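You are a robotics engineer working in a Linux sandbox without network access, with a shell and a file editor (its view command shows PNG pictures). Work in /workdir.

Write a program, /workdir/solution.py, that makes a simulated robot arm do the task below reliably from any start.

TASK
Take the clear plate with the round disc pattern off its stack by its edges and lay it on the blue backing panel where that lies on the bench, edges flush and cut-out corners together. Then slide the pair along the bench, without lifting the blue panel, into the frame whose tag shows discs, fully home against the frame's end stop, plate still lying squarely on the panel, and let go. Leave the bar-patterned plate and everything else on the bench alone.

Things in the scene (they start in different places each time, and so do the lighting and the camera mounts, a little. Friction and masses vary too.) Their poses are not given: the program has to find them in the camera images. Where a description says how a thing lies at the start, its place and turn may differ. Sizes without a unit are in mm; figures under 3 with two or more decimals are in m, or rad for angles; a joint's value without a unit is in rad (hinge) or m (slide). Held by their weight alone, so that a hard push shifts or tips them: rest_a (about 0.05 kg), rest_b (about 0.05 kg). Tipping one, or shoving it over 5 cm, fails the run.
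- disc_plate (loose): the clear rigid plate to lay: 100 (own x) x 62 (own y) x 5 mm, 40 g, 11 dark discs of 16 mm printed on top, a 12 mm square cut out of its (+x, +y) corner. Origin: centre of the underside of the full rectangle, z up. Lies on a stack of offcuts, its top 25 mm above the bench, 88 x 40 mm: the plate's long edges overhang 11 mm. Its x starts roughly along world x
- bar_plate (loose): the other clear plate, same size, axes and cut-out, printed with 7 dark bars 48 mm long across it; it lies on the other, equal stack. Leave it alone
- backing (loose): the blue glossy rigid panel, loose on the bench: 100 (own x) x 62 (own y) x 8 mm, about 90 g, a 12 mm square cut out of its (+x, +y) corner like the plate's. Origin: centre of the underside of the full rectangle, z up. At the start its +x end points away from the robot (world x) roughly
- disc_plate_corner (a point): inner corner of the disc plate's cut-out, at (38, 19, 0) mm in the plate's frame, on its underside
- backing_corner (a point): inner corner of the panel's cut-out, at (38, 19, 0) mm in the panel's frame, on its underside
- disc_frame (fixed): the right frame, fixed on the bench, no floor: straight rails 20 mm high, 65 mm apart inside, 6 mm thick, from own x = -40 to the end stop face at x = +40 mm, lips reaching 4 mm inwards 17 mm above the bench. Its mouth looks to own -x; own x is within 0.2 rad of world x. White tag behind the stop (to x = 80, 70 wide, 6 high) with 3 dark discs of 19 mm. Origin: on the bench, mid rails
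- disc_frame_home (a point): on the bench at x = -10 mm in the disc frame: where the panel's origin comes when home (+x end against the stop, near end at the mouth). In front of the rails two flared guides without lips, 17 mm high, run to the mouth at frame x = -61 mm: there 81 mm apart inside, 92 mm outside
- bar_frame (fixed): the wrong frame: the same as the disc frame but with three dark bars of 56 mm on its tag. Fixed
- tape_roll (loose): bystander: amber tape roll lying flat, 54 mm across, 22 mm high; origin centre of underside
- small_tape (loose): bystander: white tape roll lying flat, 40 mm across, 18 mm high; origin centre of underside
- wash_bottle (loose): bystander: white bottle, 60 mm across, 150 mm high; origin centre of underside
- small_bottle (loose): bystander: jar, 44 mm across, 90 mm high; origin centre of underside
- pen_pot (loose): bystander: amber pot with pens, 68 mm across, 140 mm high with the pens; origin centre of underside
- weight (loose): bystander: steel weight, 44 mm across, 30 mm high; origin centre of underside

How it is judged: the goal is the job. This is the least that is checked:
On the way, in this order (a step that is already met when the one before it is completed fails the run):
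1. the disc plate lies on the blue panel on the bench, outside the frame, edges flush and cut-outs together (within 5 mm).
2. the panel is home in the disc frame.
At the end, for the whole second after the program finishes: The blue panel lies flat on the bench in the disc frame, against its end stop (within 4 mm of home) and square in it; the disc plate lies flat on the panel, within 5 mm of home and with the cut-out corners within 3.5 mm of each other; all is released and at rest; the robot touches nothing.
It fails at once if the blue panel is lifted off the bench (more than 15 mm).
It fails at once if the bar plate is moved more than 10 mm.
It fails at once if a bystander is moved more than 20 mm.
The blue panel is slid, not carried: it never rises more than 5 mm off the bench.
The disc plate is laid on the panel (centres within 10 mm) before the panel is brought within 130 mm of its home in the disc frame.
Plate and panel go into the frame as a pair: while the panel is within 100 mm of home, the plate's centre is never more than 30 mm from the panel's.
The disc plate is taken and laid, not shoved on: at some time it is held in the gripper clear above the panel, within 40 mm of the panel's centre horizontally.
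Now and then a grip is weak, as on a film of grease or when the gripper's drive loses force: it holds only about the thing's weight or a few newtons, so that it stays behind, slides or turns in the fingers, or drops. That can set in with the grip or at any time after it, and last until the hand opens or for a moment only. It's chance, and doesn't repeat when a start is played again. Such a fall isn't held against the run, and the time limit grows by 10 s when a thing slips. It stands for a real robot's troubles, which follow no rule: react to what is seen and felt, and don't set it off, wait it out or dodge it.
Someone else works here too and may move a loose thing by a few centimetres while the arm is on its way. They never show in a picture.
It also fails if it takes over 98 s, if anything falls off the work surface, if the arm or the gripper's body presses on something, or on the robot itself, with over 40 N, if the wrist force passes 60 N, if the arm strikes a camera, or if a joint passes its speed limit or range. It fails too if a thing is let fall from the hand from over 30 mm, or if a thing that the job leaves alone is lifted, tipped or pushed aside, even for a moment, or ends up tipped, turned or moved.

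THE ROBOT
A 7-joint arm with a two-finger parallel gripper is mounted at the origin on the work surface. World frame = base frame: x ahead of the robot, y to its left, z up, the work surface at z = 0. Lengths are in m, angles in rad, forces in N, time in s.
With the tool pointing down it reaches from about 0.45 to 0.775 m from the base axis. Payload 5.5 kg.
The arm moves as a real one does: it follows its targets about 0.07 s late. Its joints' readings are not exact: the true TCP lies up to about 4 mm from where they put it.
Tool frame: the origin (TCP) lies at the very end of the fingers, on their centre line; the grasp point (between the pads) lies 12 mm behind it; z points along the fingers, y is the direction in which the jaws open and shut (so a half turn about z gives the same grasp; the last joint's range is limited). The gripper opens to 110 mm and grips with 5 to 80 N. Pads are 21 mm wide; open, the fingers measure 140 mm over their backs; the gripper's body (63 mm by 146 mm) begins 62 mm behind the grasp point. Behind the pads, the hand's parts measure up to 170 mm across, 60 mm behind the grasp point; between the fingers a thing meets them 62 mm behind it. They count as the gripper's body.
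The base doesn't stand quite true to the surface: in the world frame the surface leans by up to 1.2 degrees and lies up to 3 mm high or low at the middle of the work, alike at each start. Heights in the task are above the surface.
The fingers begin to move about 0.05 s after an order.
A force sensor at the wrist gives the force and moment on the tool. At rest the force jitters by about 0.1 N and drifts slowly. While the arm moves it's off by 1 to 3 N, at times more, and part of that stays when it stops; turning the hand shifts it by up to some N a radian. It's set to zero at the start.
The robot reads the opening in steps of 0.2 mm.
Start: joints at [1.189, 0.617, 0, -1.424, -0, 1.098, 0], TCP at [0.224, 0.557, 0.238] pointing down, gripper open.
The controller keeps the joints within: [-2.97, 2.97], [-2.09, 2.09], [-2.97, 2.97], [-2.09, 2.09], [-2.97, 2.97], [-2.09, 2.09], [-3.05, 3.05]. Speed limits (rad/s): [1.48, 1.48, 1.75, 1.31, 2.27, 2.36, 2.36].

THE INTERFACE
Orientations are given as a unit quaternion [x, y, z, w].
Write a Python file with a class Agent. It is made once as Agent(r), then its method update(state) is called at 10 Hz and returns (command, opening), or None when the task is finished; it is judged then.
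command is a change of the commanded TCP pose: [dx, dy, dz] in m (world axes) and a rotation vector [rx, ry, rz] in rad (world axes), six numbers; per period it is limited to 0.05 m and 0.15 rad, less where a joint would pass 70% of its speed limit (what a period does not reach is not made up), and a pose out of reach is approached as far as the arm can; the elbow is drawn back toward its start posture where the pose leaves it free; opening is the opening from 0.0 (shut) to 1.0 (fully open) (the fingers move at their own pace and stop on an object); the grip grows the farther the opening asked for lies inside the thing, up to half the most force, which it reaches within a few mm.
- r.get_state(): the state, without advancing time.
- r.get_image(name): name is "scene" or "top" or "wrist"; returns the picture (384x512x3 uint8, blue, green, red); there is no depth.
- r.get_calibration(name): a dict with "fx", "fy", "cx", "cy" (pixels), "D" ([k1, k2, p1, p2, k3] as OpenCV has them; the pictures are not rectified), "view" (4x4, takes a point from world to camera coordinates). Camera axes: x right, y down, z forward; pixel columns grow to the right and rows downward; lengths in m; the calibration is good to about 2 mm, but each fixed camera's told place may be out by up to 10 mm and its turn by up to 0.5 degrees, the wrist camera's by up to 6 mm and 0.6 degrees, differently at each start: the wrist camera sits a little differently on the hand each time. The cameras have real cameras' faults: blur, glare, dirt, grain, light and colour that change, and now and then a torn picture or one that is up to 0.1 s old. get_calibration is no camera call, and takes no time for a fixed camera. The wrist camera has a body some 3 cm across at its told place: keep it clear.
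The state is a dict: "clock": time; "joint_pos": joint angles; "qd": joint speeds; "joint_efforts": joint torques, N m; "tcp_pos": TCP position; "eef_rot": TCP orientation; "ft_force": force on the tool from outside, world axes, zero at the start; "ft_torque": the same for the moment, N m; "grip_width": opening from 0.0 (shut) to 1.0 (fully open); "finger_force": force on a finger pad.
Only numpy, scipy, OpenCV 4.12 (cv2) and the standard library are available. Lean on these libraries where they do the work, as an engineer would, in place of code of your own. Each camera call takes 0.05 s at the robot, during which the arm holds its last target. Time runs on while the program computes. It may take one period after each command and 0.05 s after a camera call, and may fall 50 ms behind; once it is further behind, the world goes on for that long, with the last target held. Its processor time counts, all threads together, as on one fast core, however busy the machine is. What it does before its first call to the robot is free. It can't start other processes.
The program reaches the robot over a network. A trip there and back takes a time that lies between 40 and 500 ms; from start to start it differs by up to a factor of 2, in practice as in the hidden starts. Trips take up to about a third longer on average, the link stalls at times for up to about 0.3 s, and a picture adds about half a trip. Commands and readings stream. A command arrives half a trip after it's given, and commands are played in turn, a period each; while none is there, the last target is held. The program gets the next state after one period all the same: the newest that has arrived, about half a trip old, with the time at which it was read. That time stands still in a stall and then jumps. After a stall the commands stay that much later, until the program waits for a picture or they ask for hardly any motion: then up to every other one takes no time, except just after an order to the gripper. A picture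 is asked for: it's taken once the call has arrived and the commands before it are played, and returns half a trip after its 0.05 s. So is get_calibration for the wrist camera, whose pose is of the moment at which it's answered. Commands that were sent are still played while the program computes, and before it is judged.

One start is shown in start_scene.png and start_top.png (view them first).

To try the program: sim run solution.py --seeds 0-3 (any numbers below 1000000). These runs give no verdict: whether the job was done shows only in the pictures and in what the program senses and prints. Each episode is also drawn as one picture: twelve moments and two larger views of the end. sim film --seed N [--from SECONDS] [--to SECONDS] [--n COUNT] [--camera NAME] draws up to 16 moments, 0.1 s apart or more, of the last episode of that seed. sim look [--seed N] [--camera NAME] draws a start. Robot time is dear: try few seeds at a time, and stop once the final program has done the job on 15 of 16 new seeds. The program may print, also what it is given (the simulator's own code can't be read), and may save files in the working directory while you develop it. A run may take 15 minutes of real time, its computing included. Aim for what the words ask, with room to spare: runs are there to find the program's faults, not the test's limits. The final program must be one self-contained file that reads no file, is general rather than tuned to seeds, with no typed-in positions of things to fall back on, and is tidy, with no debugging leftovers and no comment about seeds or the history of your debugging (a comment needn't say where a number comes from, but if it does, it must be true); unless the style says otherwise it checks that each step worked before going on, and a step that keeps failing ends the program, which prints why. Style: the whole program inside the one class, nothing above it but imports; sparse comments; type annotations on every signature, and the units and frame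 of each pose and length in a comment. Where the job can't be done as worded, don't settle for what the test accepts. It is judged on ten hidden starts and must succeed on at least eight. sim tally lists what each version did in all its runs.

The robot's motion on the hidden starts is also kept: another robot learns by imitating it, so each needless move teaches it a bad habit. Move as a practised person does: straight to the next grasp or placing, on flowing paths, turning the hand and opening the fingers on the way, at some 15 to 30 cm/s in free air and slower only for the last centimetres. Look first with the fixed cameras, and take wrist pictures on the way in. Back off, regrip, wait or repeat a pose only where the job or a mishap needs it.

View /workdir/start_scene.png

View /workdir/start_top.png

```bash
cd /workdir; ls -la; sim --help; sim run --help; sim look --help; sim film --help; nproc; python3 -V
```

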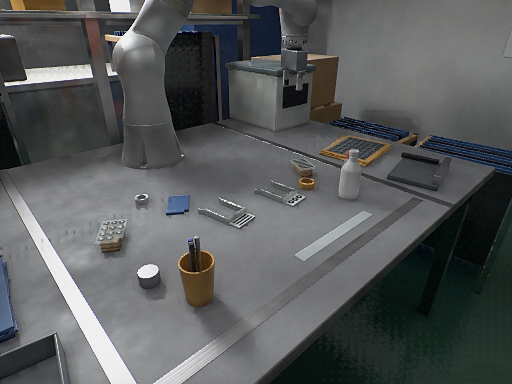

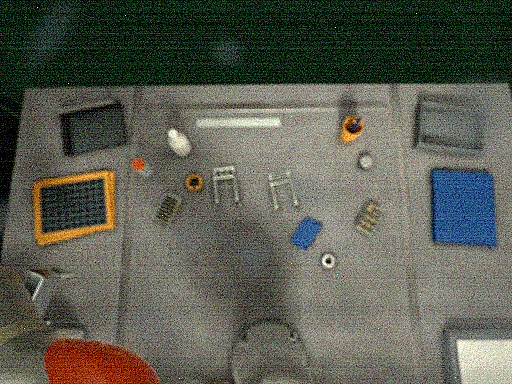

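```text
total 772
drwxr-xr-x  3 agent agent   4096 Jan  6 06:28 .
drwxr-xr-x 23 root  root    4096 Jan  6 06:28 ..
drwxr-xr-x  2 agent agent   4096 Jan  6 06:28 pics
-rw-r--r--  1 agent agent 270775 Jan  1  1970 start_scene.png
-rw-r--r--  1 agent agent 503596 Jan  1  1970 start_top.png
usage: sim [-h] {run,look,film,tally} ...

positional arguments:
  {run,look,film,tally}

options:
  -h, --help            show this help message and exit
usage: sim run [-h] [--seeds SEEDS] [--film] program

positional arguments:
  program

options:
  -h, --help     show this help message and exit
  --seeds SEEDS
  --film
usage: sim look [-h] [--seed SEED] [--camera CAMERA]

options:
  -h, --help       show this help message and exit
  --seed SEED
  --camera CAMERA
usage: sim film [-h] [--seed SEED] [--from START] [--to STOP] [--n N]
                [--camera CAMERA]

options:
  -h, --help       show this help message and exit
  --seed SEED
  --from START
  --to STOP
  --n N
  --camera CAMERA
4
Python 3.13.15
```

```bash
cd /workdir; for s in 0 1 2; do sim look --seed $s; done; sim look --seed 0 --camera wrist; ls pics; sim tally
cat > probe.py <<'E'
import numpy as np, cv2, pickle, time
class Agent:
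    def __init__(s,r):
        s.r=r; d={}
        st=r.get_state(); print(st)
        for n in ("top","scene","wrist"):
            d[n+"c"]=r.get_calibration(n); print(n,d[n+"c"], r.get_state()["clock"])
            d[n]=[]
            for i in range(4):
                d[n].append(r.get_image(n)); print(r.get_state()["clock"])
        d["st"]=st
        pickle.dump(d,open(f"/workdir/data/p_{time.time():.0f}_{int(d['top'][0].sum())%1000}.pkl","wb"))
    def update(s,st):
        return None
E
mkdir -p data; sim run probe.py --seeds 0; ls data; python3 -c "import cv2,scipy,matplotlib"
```

```text
picture: /workdir/pics/look_1.png
picture: /workdir/pics/look_2.png
picture: /workdir/pics/look_3.png
picture: /workdir/pics/look_4.png
look_1.png
look_2.png
look_3.png
look_4.png
no runs yet
seed 0: ran (3.77 s)
  peaks (forces smoothed over 0.04 s; joint_speed as a share of its limit): {'wrist_N': 0.03, 'joint_speed': 0.0}
  printed:
    {'clock': 0.0, 'joint_pos': array([ 1.18899028e+00,  6.17294785e-01,  1.86306290e-05, -1.42439581e+00,
            6.99786938e-08,  1.09827595e+00,  1.82042688e-05]), 'qd': array([-2.29945215e-03, -7.77108375e-04, -2.21064085e-03, -6.24892563e-05,
            1.18105158e-03,  3.12308978e-03,  3.79887955e-04]), 'joint_efforts': array([-4.03988611e-01, -6.04069845e+01, -6.81968300e-01,  2.45420548e+01,
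           -6.56115659e-01,  4.25890755e-02,  2.25893771e-02]), 'tcp_pos': array([0.22356171, 0.55683261, 0.23751488]), 'eef_rot': array([-5.60089133e-01,  8.28431954e-01,  4.59888502e-04,  6.70515334e-04]), 'ft_force': array([0., 0., 0.]), 'ft_torque': array([-0.00250296, -0.00161901, -0.00376485]), 'finger_force': 0.0, 'grip_width': 0.9999457013574662}
    top {'fx': 345.69066666666663, 'fy': 345.25333333333333, 'cx': 259.22266666666667, 'cy': 191.72933333333333, 'D': array([-0.0562 ,  0.06441,  0.0006 ,  0.00081, -0.02084]), 'view': array([[-0.02694716, -0.99956599, -0.01190332,  0.03727954],
           [-0.97473137,  0.02891539, -0.22150093,  0.54362719],
           [ 0.22174899,  0.00563372, -0.97508751,  1.0690615 ],
           [ 0.        ,  0.        ,  0.        ,  1.        ]])} 0.0
    0.1417
    0.375
    0.5667
    0.7167
    scene {'fx': 330.01599999999996, 'fy': 330.01599999999996, 'cx': 255.5, 'cy': 191.5, 'D': array([-0.,  0.,  0.,  0.,  0.]), 'view': array([[ 0.69418559,  0.71975317,  0.00785741, -0.39713988],
           [ 0.33393786, -0.31236681, -0.88933261, -0.12432786],
           [-0.63764557,  0.61998577, -0.45719337,  1.29636415],
           [ 0.        ,  0.        ,  0.        ,  1.        ]])} 0.7167
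    0.95
    1.1333
    1.325
    1.5333
    wrist {'fx': 345.04533333333336, 'fy': 347.0933333333333, 'cx': 255.5, 'cy': 191.5, 'D': array([-0.06587,  0.06   ,  0.     ,  0.     ,  0.     ]), 'view': array([[ 9.28040308e-01, -3.72478663e-01,  9.12036524e-04,
            -1.59340519e-03],
           [-3.53966838e-01, -8.81149988e-01,  3.13499882e-01,
             5.29223784e-01],
           [-1.15968376e-01, -2.91263358e-01, -9.49587801e-01,
             5.68522963e-01],
           [ 0.00000000e+00,  0.00000000e+00,  0.00000000e+00,
             1.00000000e+00]])} 1.6417
    1.8333
    2.0417
    2.2333
    2.425
1 run
p_1799216959_687.pkl
Traceback (most recent call last):
  File "<string>", line 1, in <module>
    import cv2,scipy,matplotlib
ModuleNotFoundError: No module named 'matplotlib'
```

View /workdir/pics/look_1.png

View /workdir/pics/look_2.png

View /workdir/pics/look_3.png

View /workdir/pics/look_4.png

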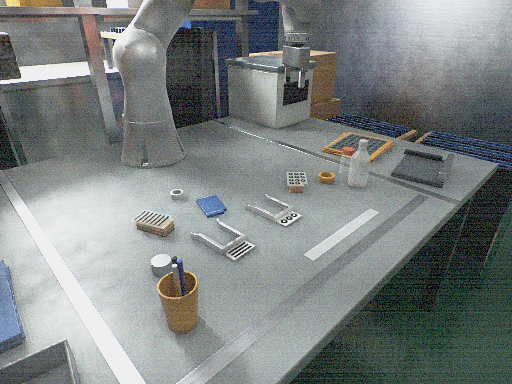

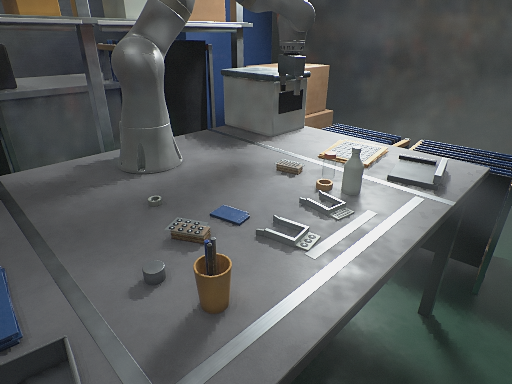

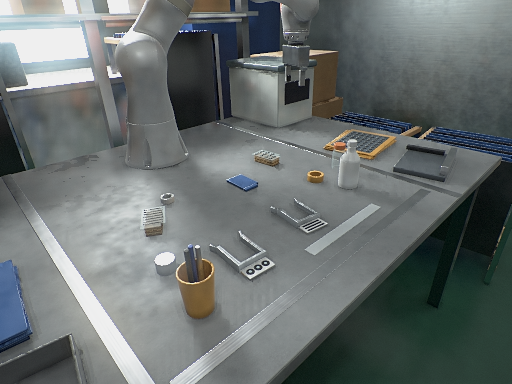

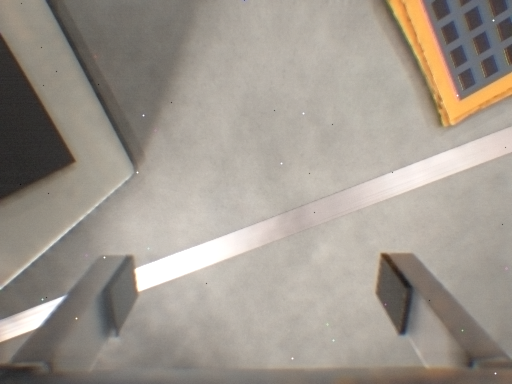

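```bash
cd /workdir; rm data/*; cat > probe.py <<'E'
import numpy as np, cv2, pickle, time, glob
class Agent:
    def __init__(s,r):
        s.r=r; d={}
        st=r.get_state()
        for n in ("top","scene"):
            d[n+"c"]=r.get_calibration(n)
            d[n]=[r.get_image(n) for i in range(3 if n=="top" else 2)]
        d["wristc"]=r.get_calibration("wrist")
        d["st"]=st
        nm=f"/workdir/data/p_{int(d['top'][0].sum())}.pkl"
        print(nm)
        pickle.dump(d,open(nm,"wb"))
    def update(s,st):
        return None
E
sim run probe.py --seeds 0-11 > out.txt; cat out.txt | grep -v peaks | grep -v printed
python3 - <<'E'
import re,os
t=open('/workdir/out.txt').read()
for s,f in re.findall(r'seed (\d+):.*?(/workdir/data/p_\d+.pkl)',t,re.S): os.rename(f,f'/workdir/data/s{s}.pkl')
E
cat > viz.py <<'E'
import numpy as np, cv2, pickle
def K(c): return np.array([[c['fx'],0,c['cx']],[0,c['fy'],c['cy']],[0,0,1]])
def proj(c,P):
    V=c['view']; Q=P.reshape(-1,3)@V[:3,:3].T+V[:3,3]
    x=Q[:,0]/Q[:,2];y=Q[:,1]/Q[:,2];k1,k2,p1,p2,k3=c['D'];r=x*x+y*y
    f=1+r*(k1+r*(k2+r*k3))
    return np.stack([c['fx']*(x*f+2*p1*x*y+p2*(r+2*x*x))+c['cx'],c['fy']*(y*f+p1*(r+2*y*y)+2*p2*x*y)+c['cy']],-1).reshape(P.shape[:-1]+(2,))
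def ortho(img,c,z,x0=.3,x1=.85,y0=-.48,y1=.48,res=.001):
    X,Y=np.meshgrid(np.arange(x1,x0,-res),np.arange(y1,y0,-res),indexing='ij')
    uv=proj(c,np.stack([X,Y,X*0+z],-1)).astype(np.float32)
    return cv2.remap(img,uv[...,0],uv[...,1],cv2.INTER_CUBIC)
if __name__=="__main__":
  for g in range(3):
    rows=[]
    for s in range(4*g,4*g+4):
        d=pickle.load(open(f'data/s{s}.pkl','rb'))
        rows.append(np.hstack([ortho(np.mean(d[n],0).astype(np.uint8),d[n+'c'],.015,res=.0012) for n in('top','scene')]))
    cv2.imwrite(f'o{g}.png',np.vstack(rows))
E
python3 viz.py
```

View /workdir/o0.png

View /workdir/o1.png

View /workdir/o2.png

```text
seed 0: ran (2.41 s)
    /workdir/data/p_52225687.pkl
seed 1: ran (2.42 s)
    /workdir/data/p_68385020.pkl
seed 2: ran (2.25 s)
    /workdir/data/p_44128938.pkl
seed 3: ran (2.39 s)
    /workdir/data/p_52288131.pkl
seed 4: ran (2.08 s)
    /workdir/data/p_46870642.pkl
seed 5: ran (2.48 s)
    /workdir/data/p_77629211.pkl
seed 6: ran (2.13 s)
    /workdir/data/p_46895668.pkl
seed 7: ran (2.47 s)
    /workdir/data/p_51066361.pkl
seed 8: ran (2.44 s)
    /workdir/data/p_36310488.pkl
seed 9: ran (2.28 s)
    /workdir/data/p_104869988.pkl
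seed 10: ran (2.58 s)
    /workdir/data/p_61088072.pkl
seed 11: ran (2.19 s)
    /workdir/data/p_118020070.pkl
12 run
```

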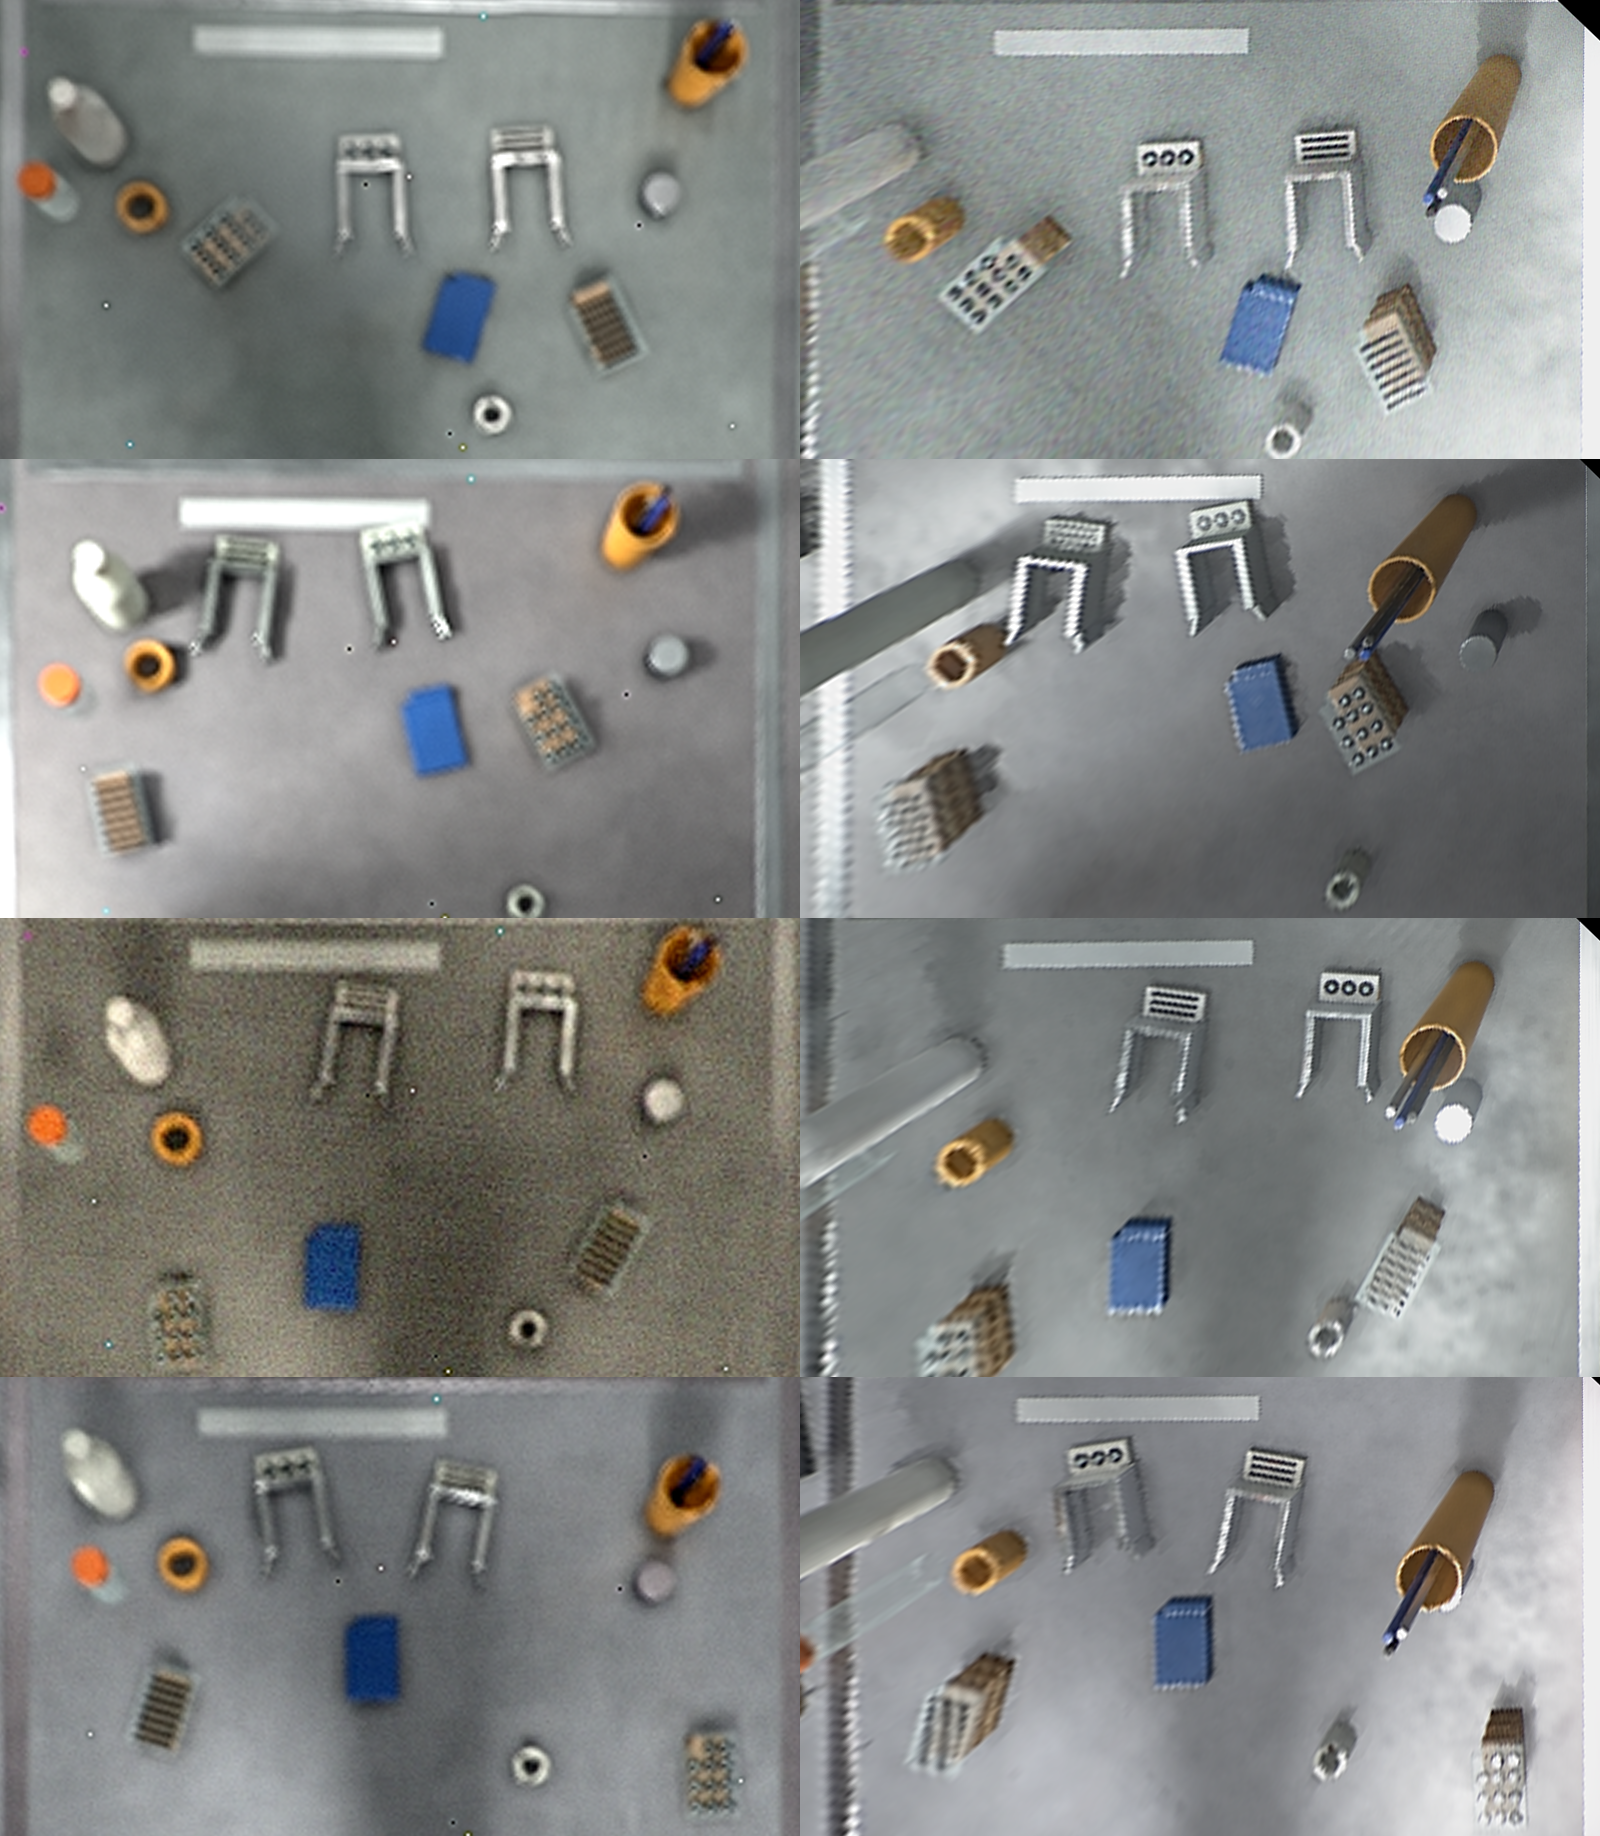

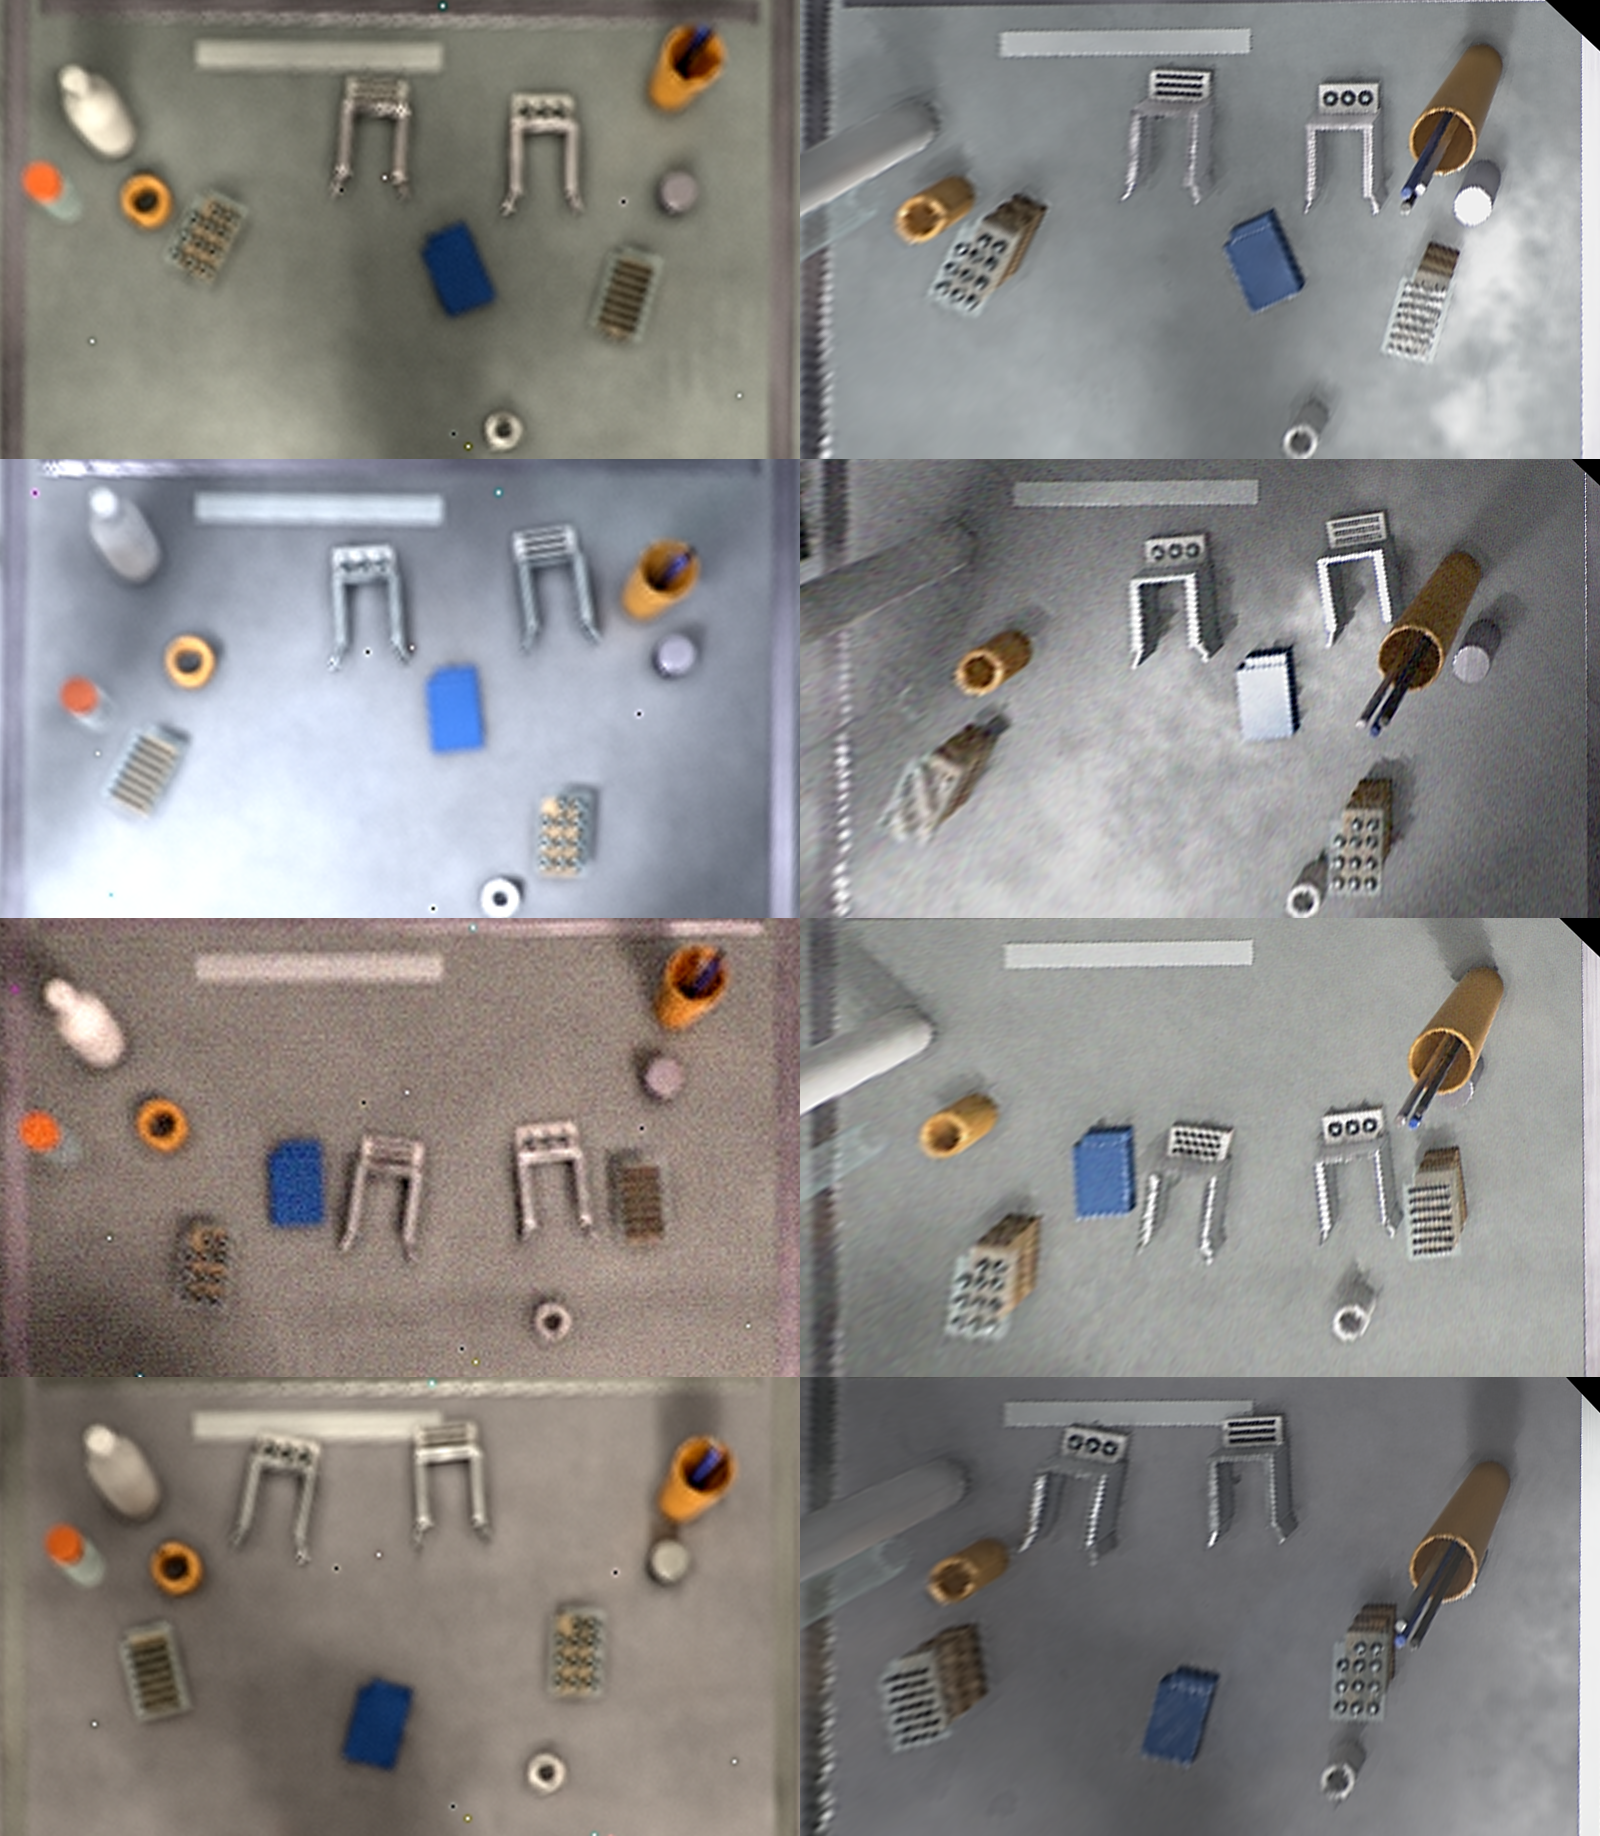

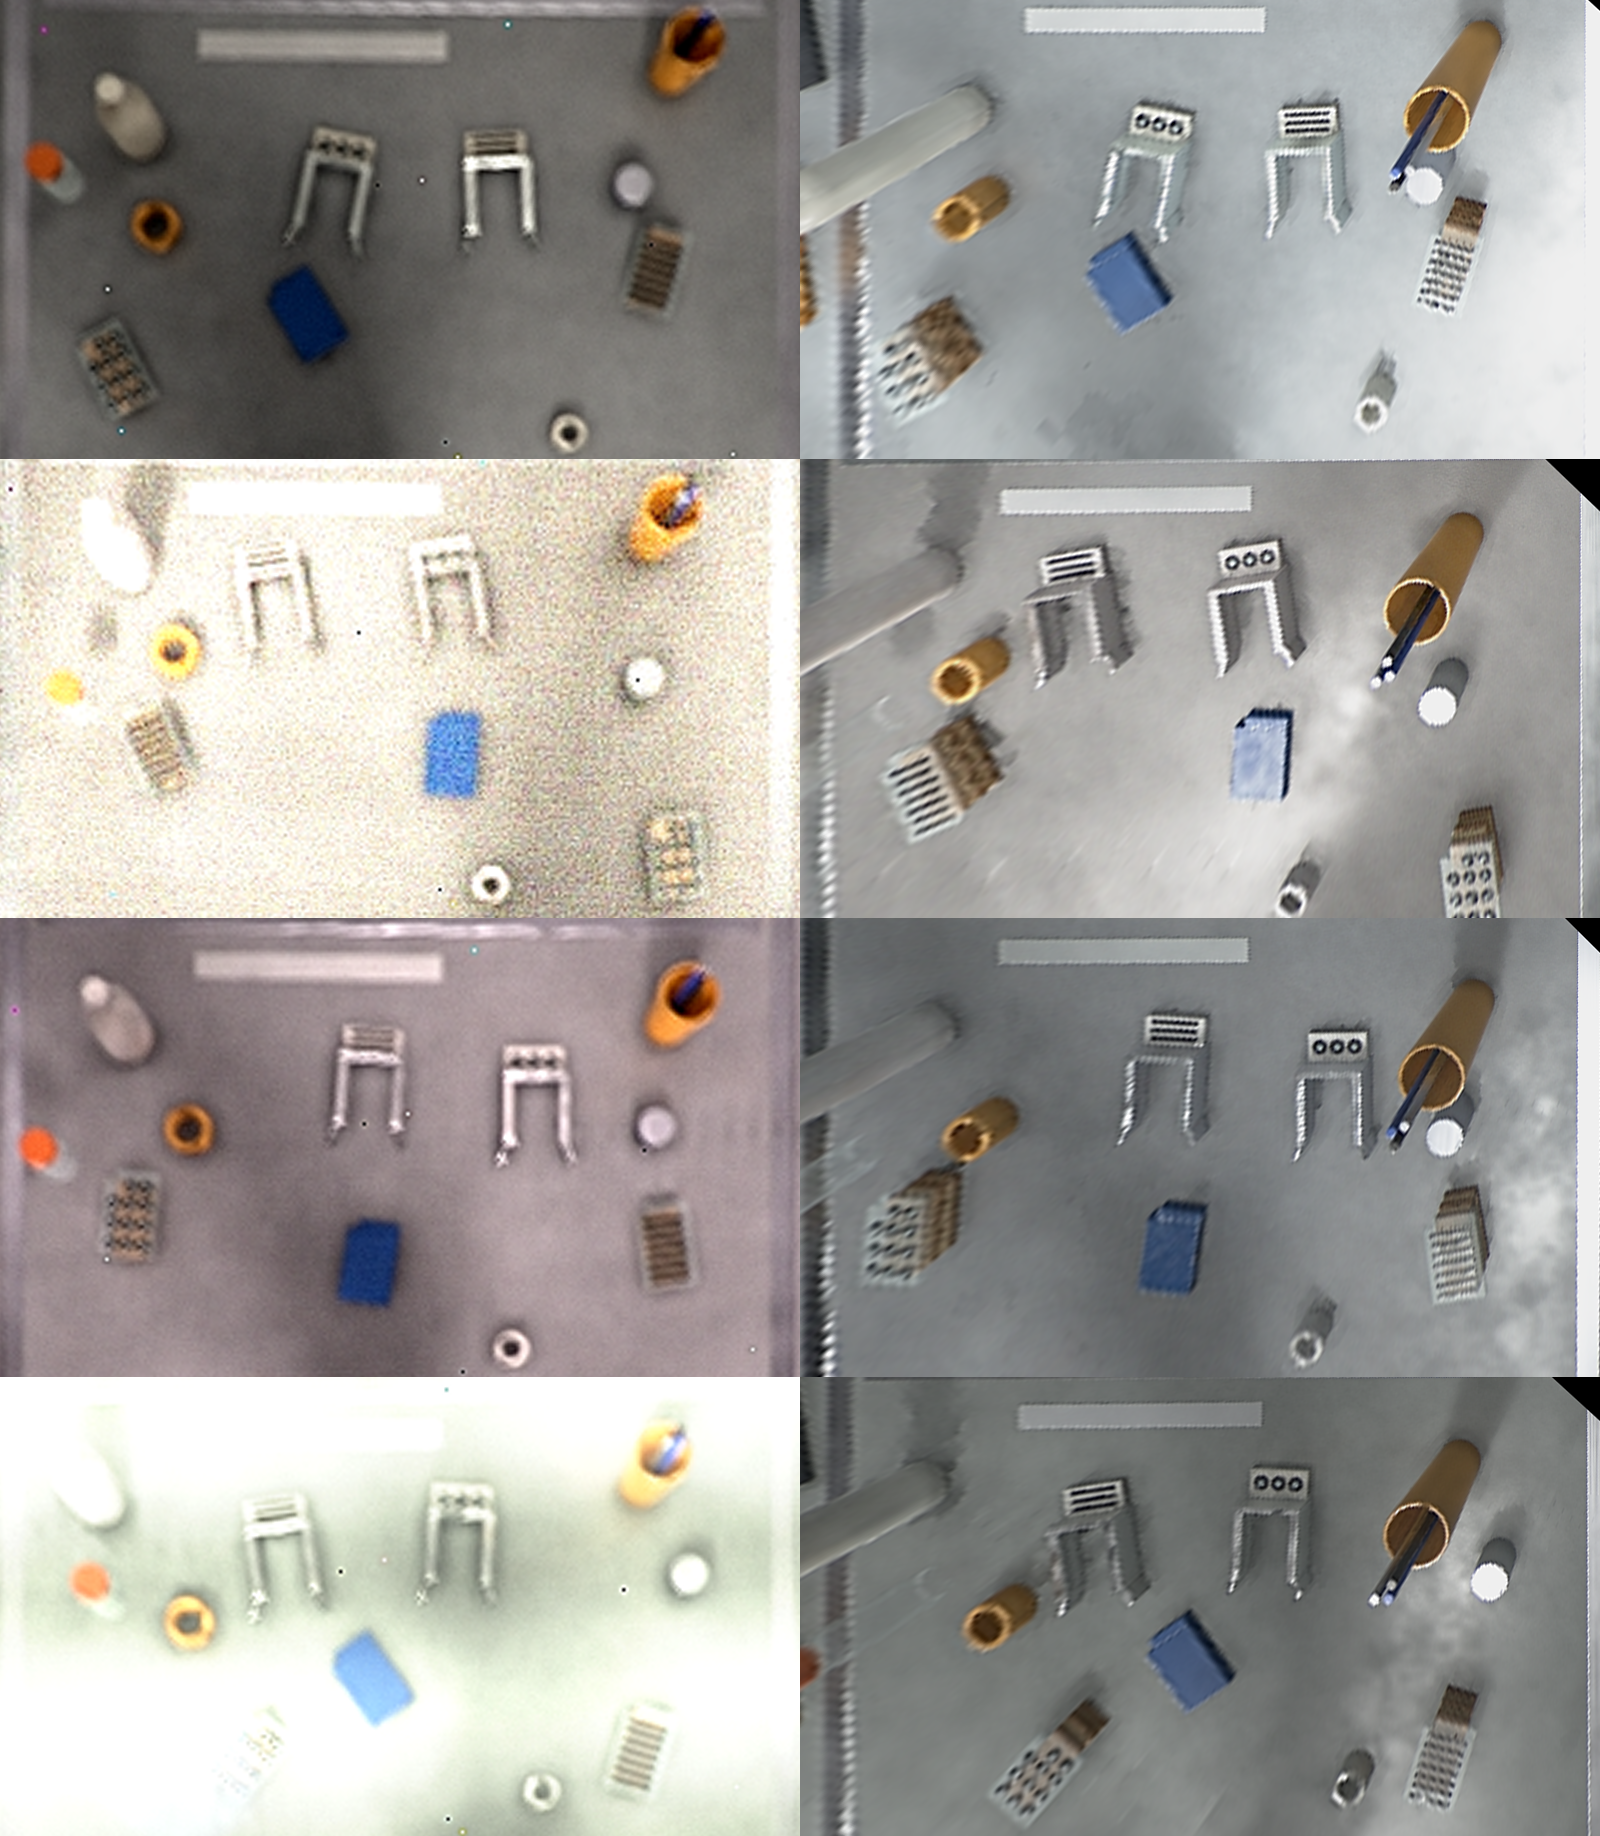

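```bash
cd /workdir; python3 - <<'E'
import pickle,numpy as np
from scipy.spatial.transform import Rotation as R
np.set_printoptions(precision=4,suppress=True,linewidth=200)
for s in range(12):
    d=pickle.load(open(f'data/s{s}.pkl','rb'));st=d['st']
    T=np.eye(4);T[:3,:3]=R.from_quat(st['eef_rot']).as_matrix();T[:3,3]=st['tcp_pos']
    X=np.linalg.inv(d['wristc']['view']@T)
    t=np.linalg.inv(d['topc']['view']);c=np.linalg.inv(d['scenec']['view'])
    print(s,X[:3,3],R.from_matrix(X[:3,:3]).as_euler('xyz',degrees=True),d['wristc']['fx'],t[:3,3],c[:3,3],d['topc']['fx'],d['scenec']['fx'],st['tcp_pos'])
E
time (for s in $(seq 12 47); do f=$(sim look --seed $s --camera top | cut -d' ' -f2); mv $f data/top$s.png; done)
python3 - <<'E'
import cv2,numpy as np
im=[cv2.resize(cv2.imread(f'/workdir/data/top{s}.png')[95:315,110:410],None,fx=1.05,fy=1.05) for s in range(12,48)]
cv2.imwrite('/workdir/o0.png',np.vstack([np.hstack(im[i:i+6]) for i in range(0,36,6)]))
E
```

View /workdir/o0.png

```text
0 [-0.081  -0.0012 -0.1363] [-18.3635   0.0529 -90.0076] 345.04533333333336 [0.2938 0.0155 1.1633] [ 1.1438 -0.5567  0.4852] 345.69066666666663 330.01599999999996 [0.2236 0.5568 0.2375]
1 [-0.081  -0.0012 -0.1363] [-18.3604   0.0525 -90.0064] 345.04533333333336 [0.2714 0.0274 1.1814] [ 1.1482 -0.5766  0.4428] 345.69066666666663 330.01599999999996 [0.2236 0.5568 0.2375]
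2 [-0.081  -0.0012 -0.1363] [-18.3604   0.0521 -90.0053] 345.04533333333336 [0.2864 0.0424 1.1912] [ 1.1618 -0.5472  0.4671] 345.69066666666663 330.01599999999996 [0.2235 0.5568 0.2375]
3 [-0.081  -0.0012 -0.1363] [-18.3614   0.0532 -90.0074] 345.04533333333336 [0.299  0.0258 1.1911] [ 1.1623 -0.5617  0.4685] 345.69066666666663 330.01599999999996 [0.2236 0.5568 0.2375]
4 [-0.081  -0.0012 -0.1363] [-18.3619   0.0528 -90.0053] 345.04533333333336 [0.2733 0.0137 1.1829] [ 1.1595 -0.5379  0.4718] 345.69066666666663 330.01599999999996 [0.2236 0.5568 0.2375]
5 [-0.081  -0.0012 -0.1363] [-18.3618   0.0528 -90.0052] 345.04533333333336 [0.2834 0.0381 1.1719] [ 1.152  -0.5662  0.4693] 345.69066666666663 330.01599999999996 [0.2236 0.5568 0.2375]
6 [-0.081  -0.0012 -0.1363] [-18.361    0.0517 -90.0068] 345.04533333333336 [0.3088 0.013  1.1769] [ 1.1464 -0.5591  0.4772] 345.69066666666663 330.01599999999996 [0.2236 0.5568 0.2375]
7 [-0.081  -0.0012 -0.1363] [-18.3606   0.0526 -90.0072] 345.04533333333336 [0.2672 0.016  1.1663] [ 1.1369 -0.5702  0.4436] 345.69066666666663 330.01599999999996 [0.2236 0.5568 0.2375]
8 [-0.081  -0.0012 -0.1363] [-18.3612   0.0524 -90.0084] 345.04533333333336 [0.3054 0.0327 1.1805] [ 1.1793 -0.5547  0.4431] 345.69066666666663 330.01599999999996 [0.2236 0.5568 0.2375]
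9 [-0.081  -0.0012 -0.1363] [-18.3631   0.0523 -90.0047] 345.04533333333336 [0.2864 0.0276 1.188 ] [ 1.1488 -0.5472  0.4561] 345.69066666666663 330.01599999999996 [0.2235 0.5568 0.2375]
10 [-0.081  -0.0012 -0.1363] [-18.3616   0.0528 -90.0062] 345.04533333333336 [0.3107 0.0139 1.1922] [ 1.1469 -0.548   0.4684] 345.69066666666663 330.01599999999996 [0.2236 0.5568 0.2375]
11 [-0.081  -0.0012 -0.1363] [-18.3589   0.0523 -90.0067] 345.04533333333336 [0.2783 0.0178 1.1934] [ 1.1378 -0.5391  0.4674] 345.69066666666663 330.01599999999996 [0.2236 0.5568 0.2375]

real	2m17.426s
user	0m1.794s
sys	0m0.576s
```

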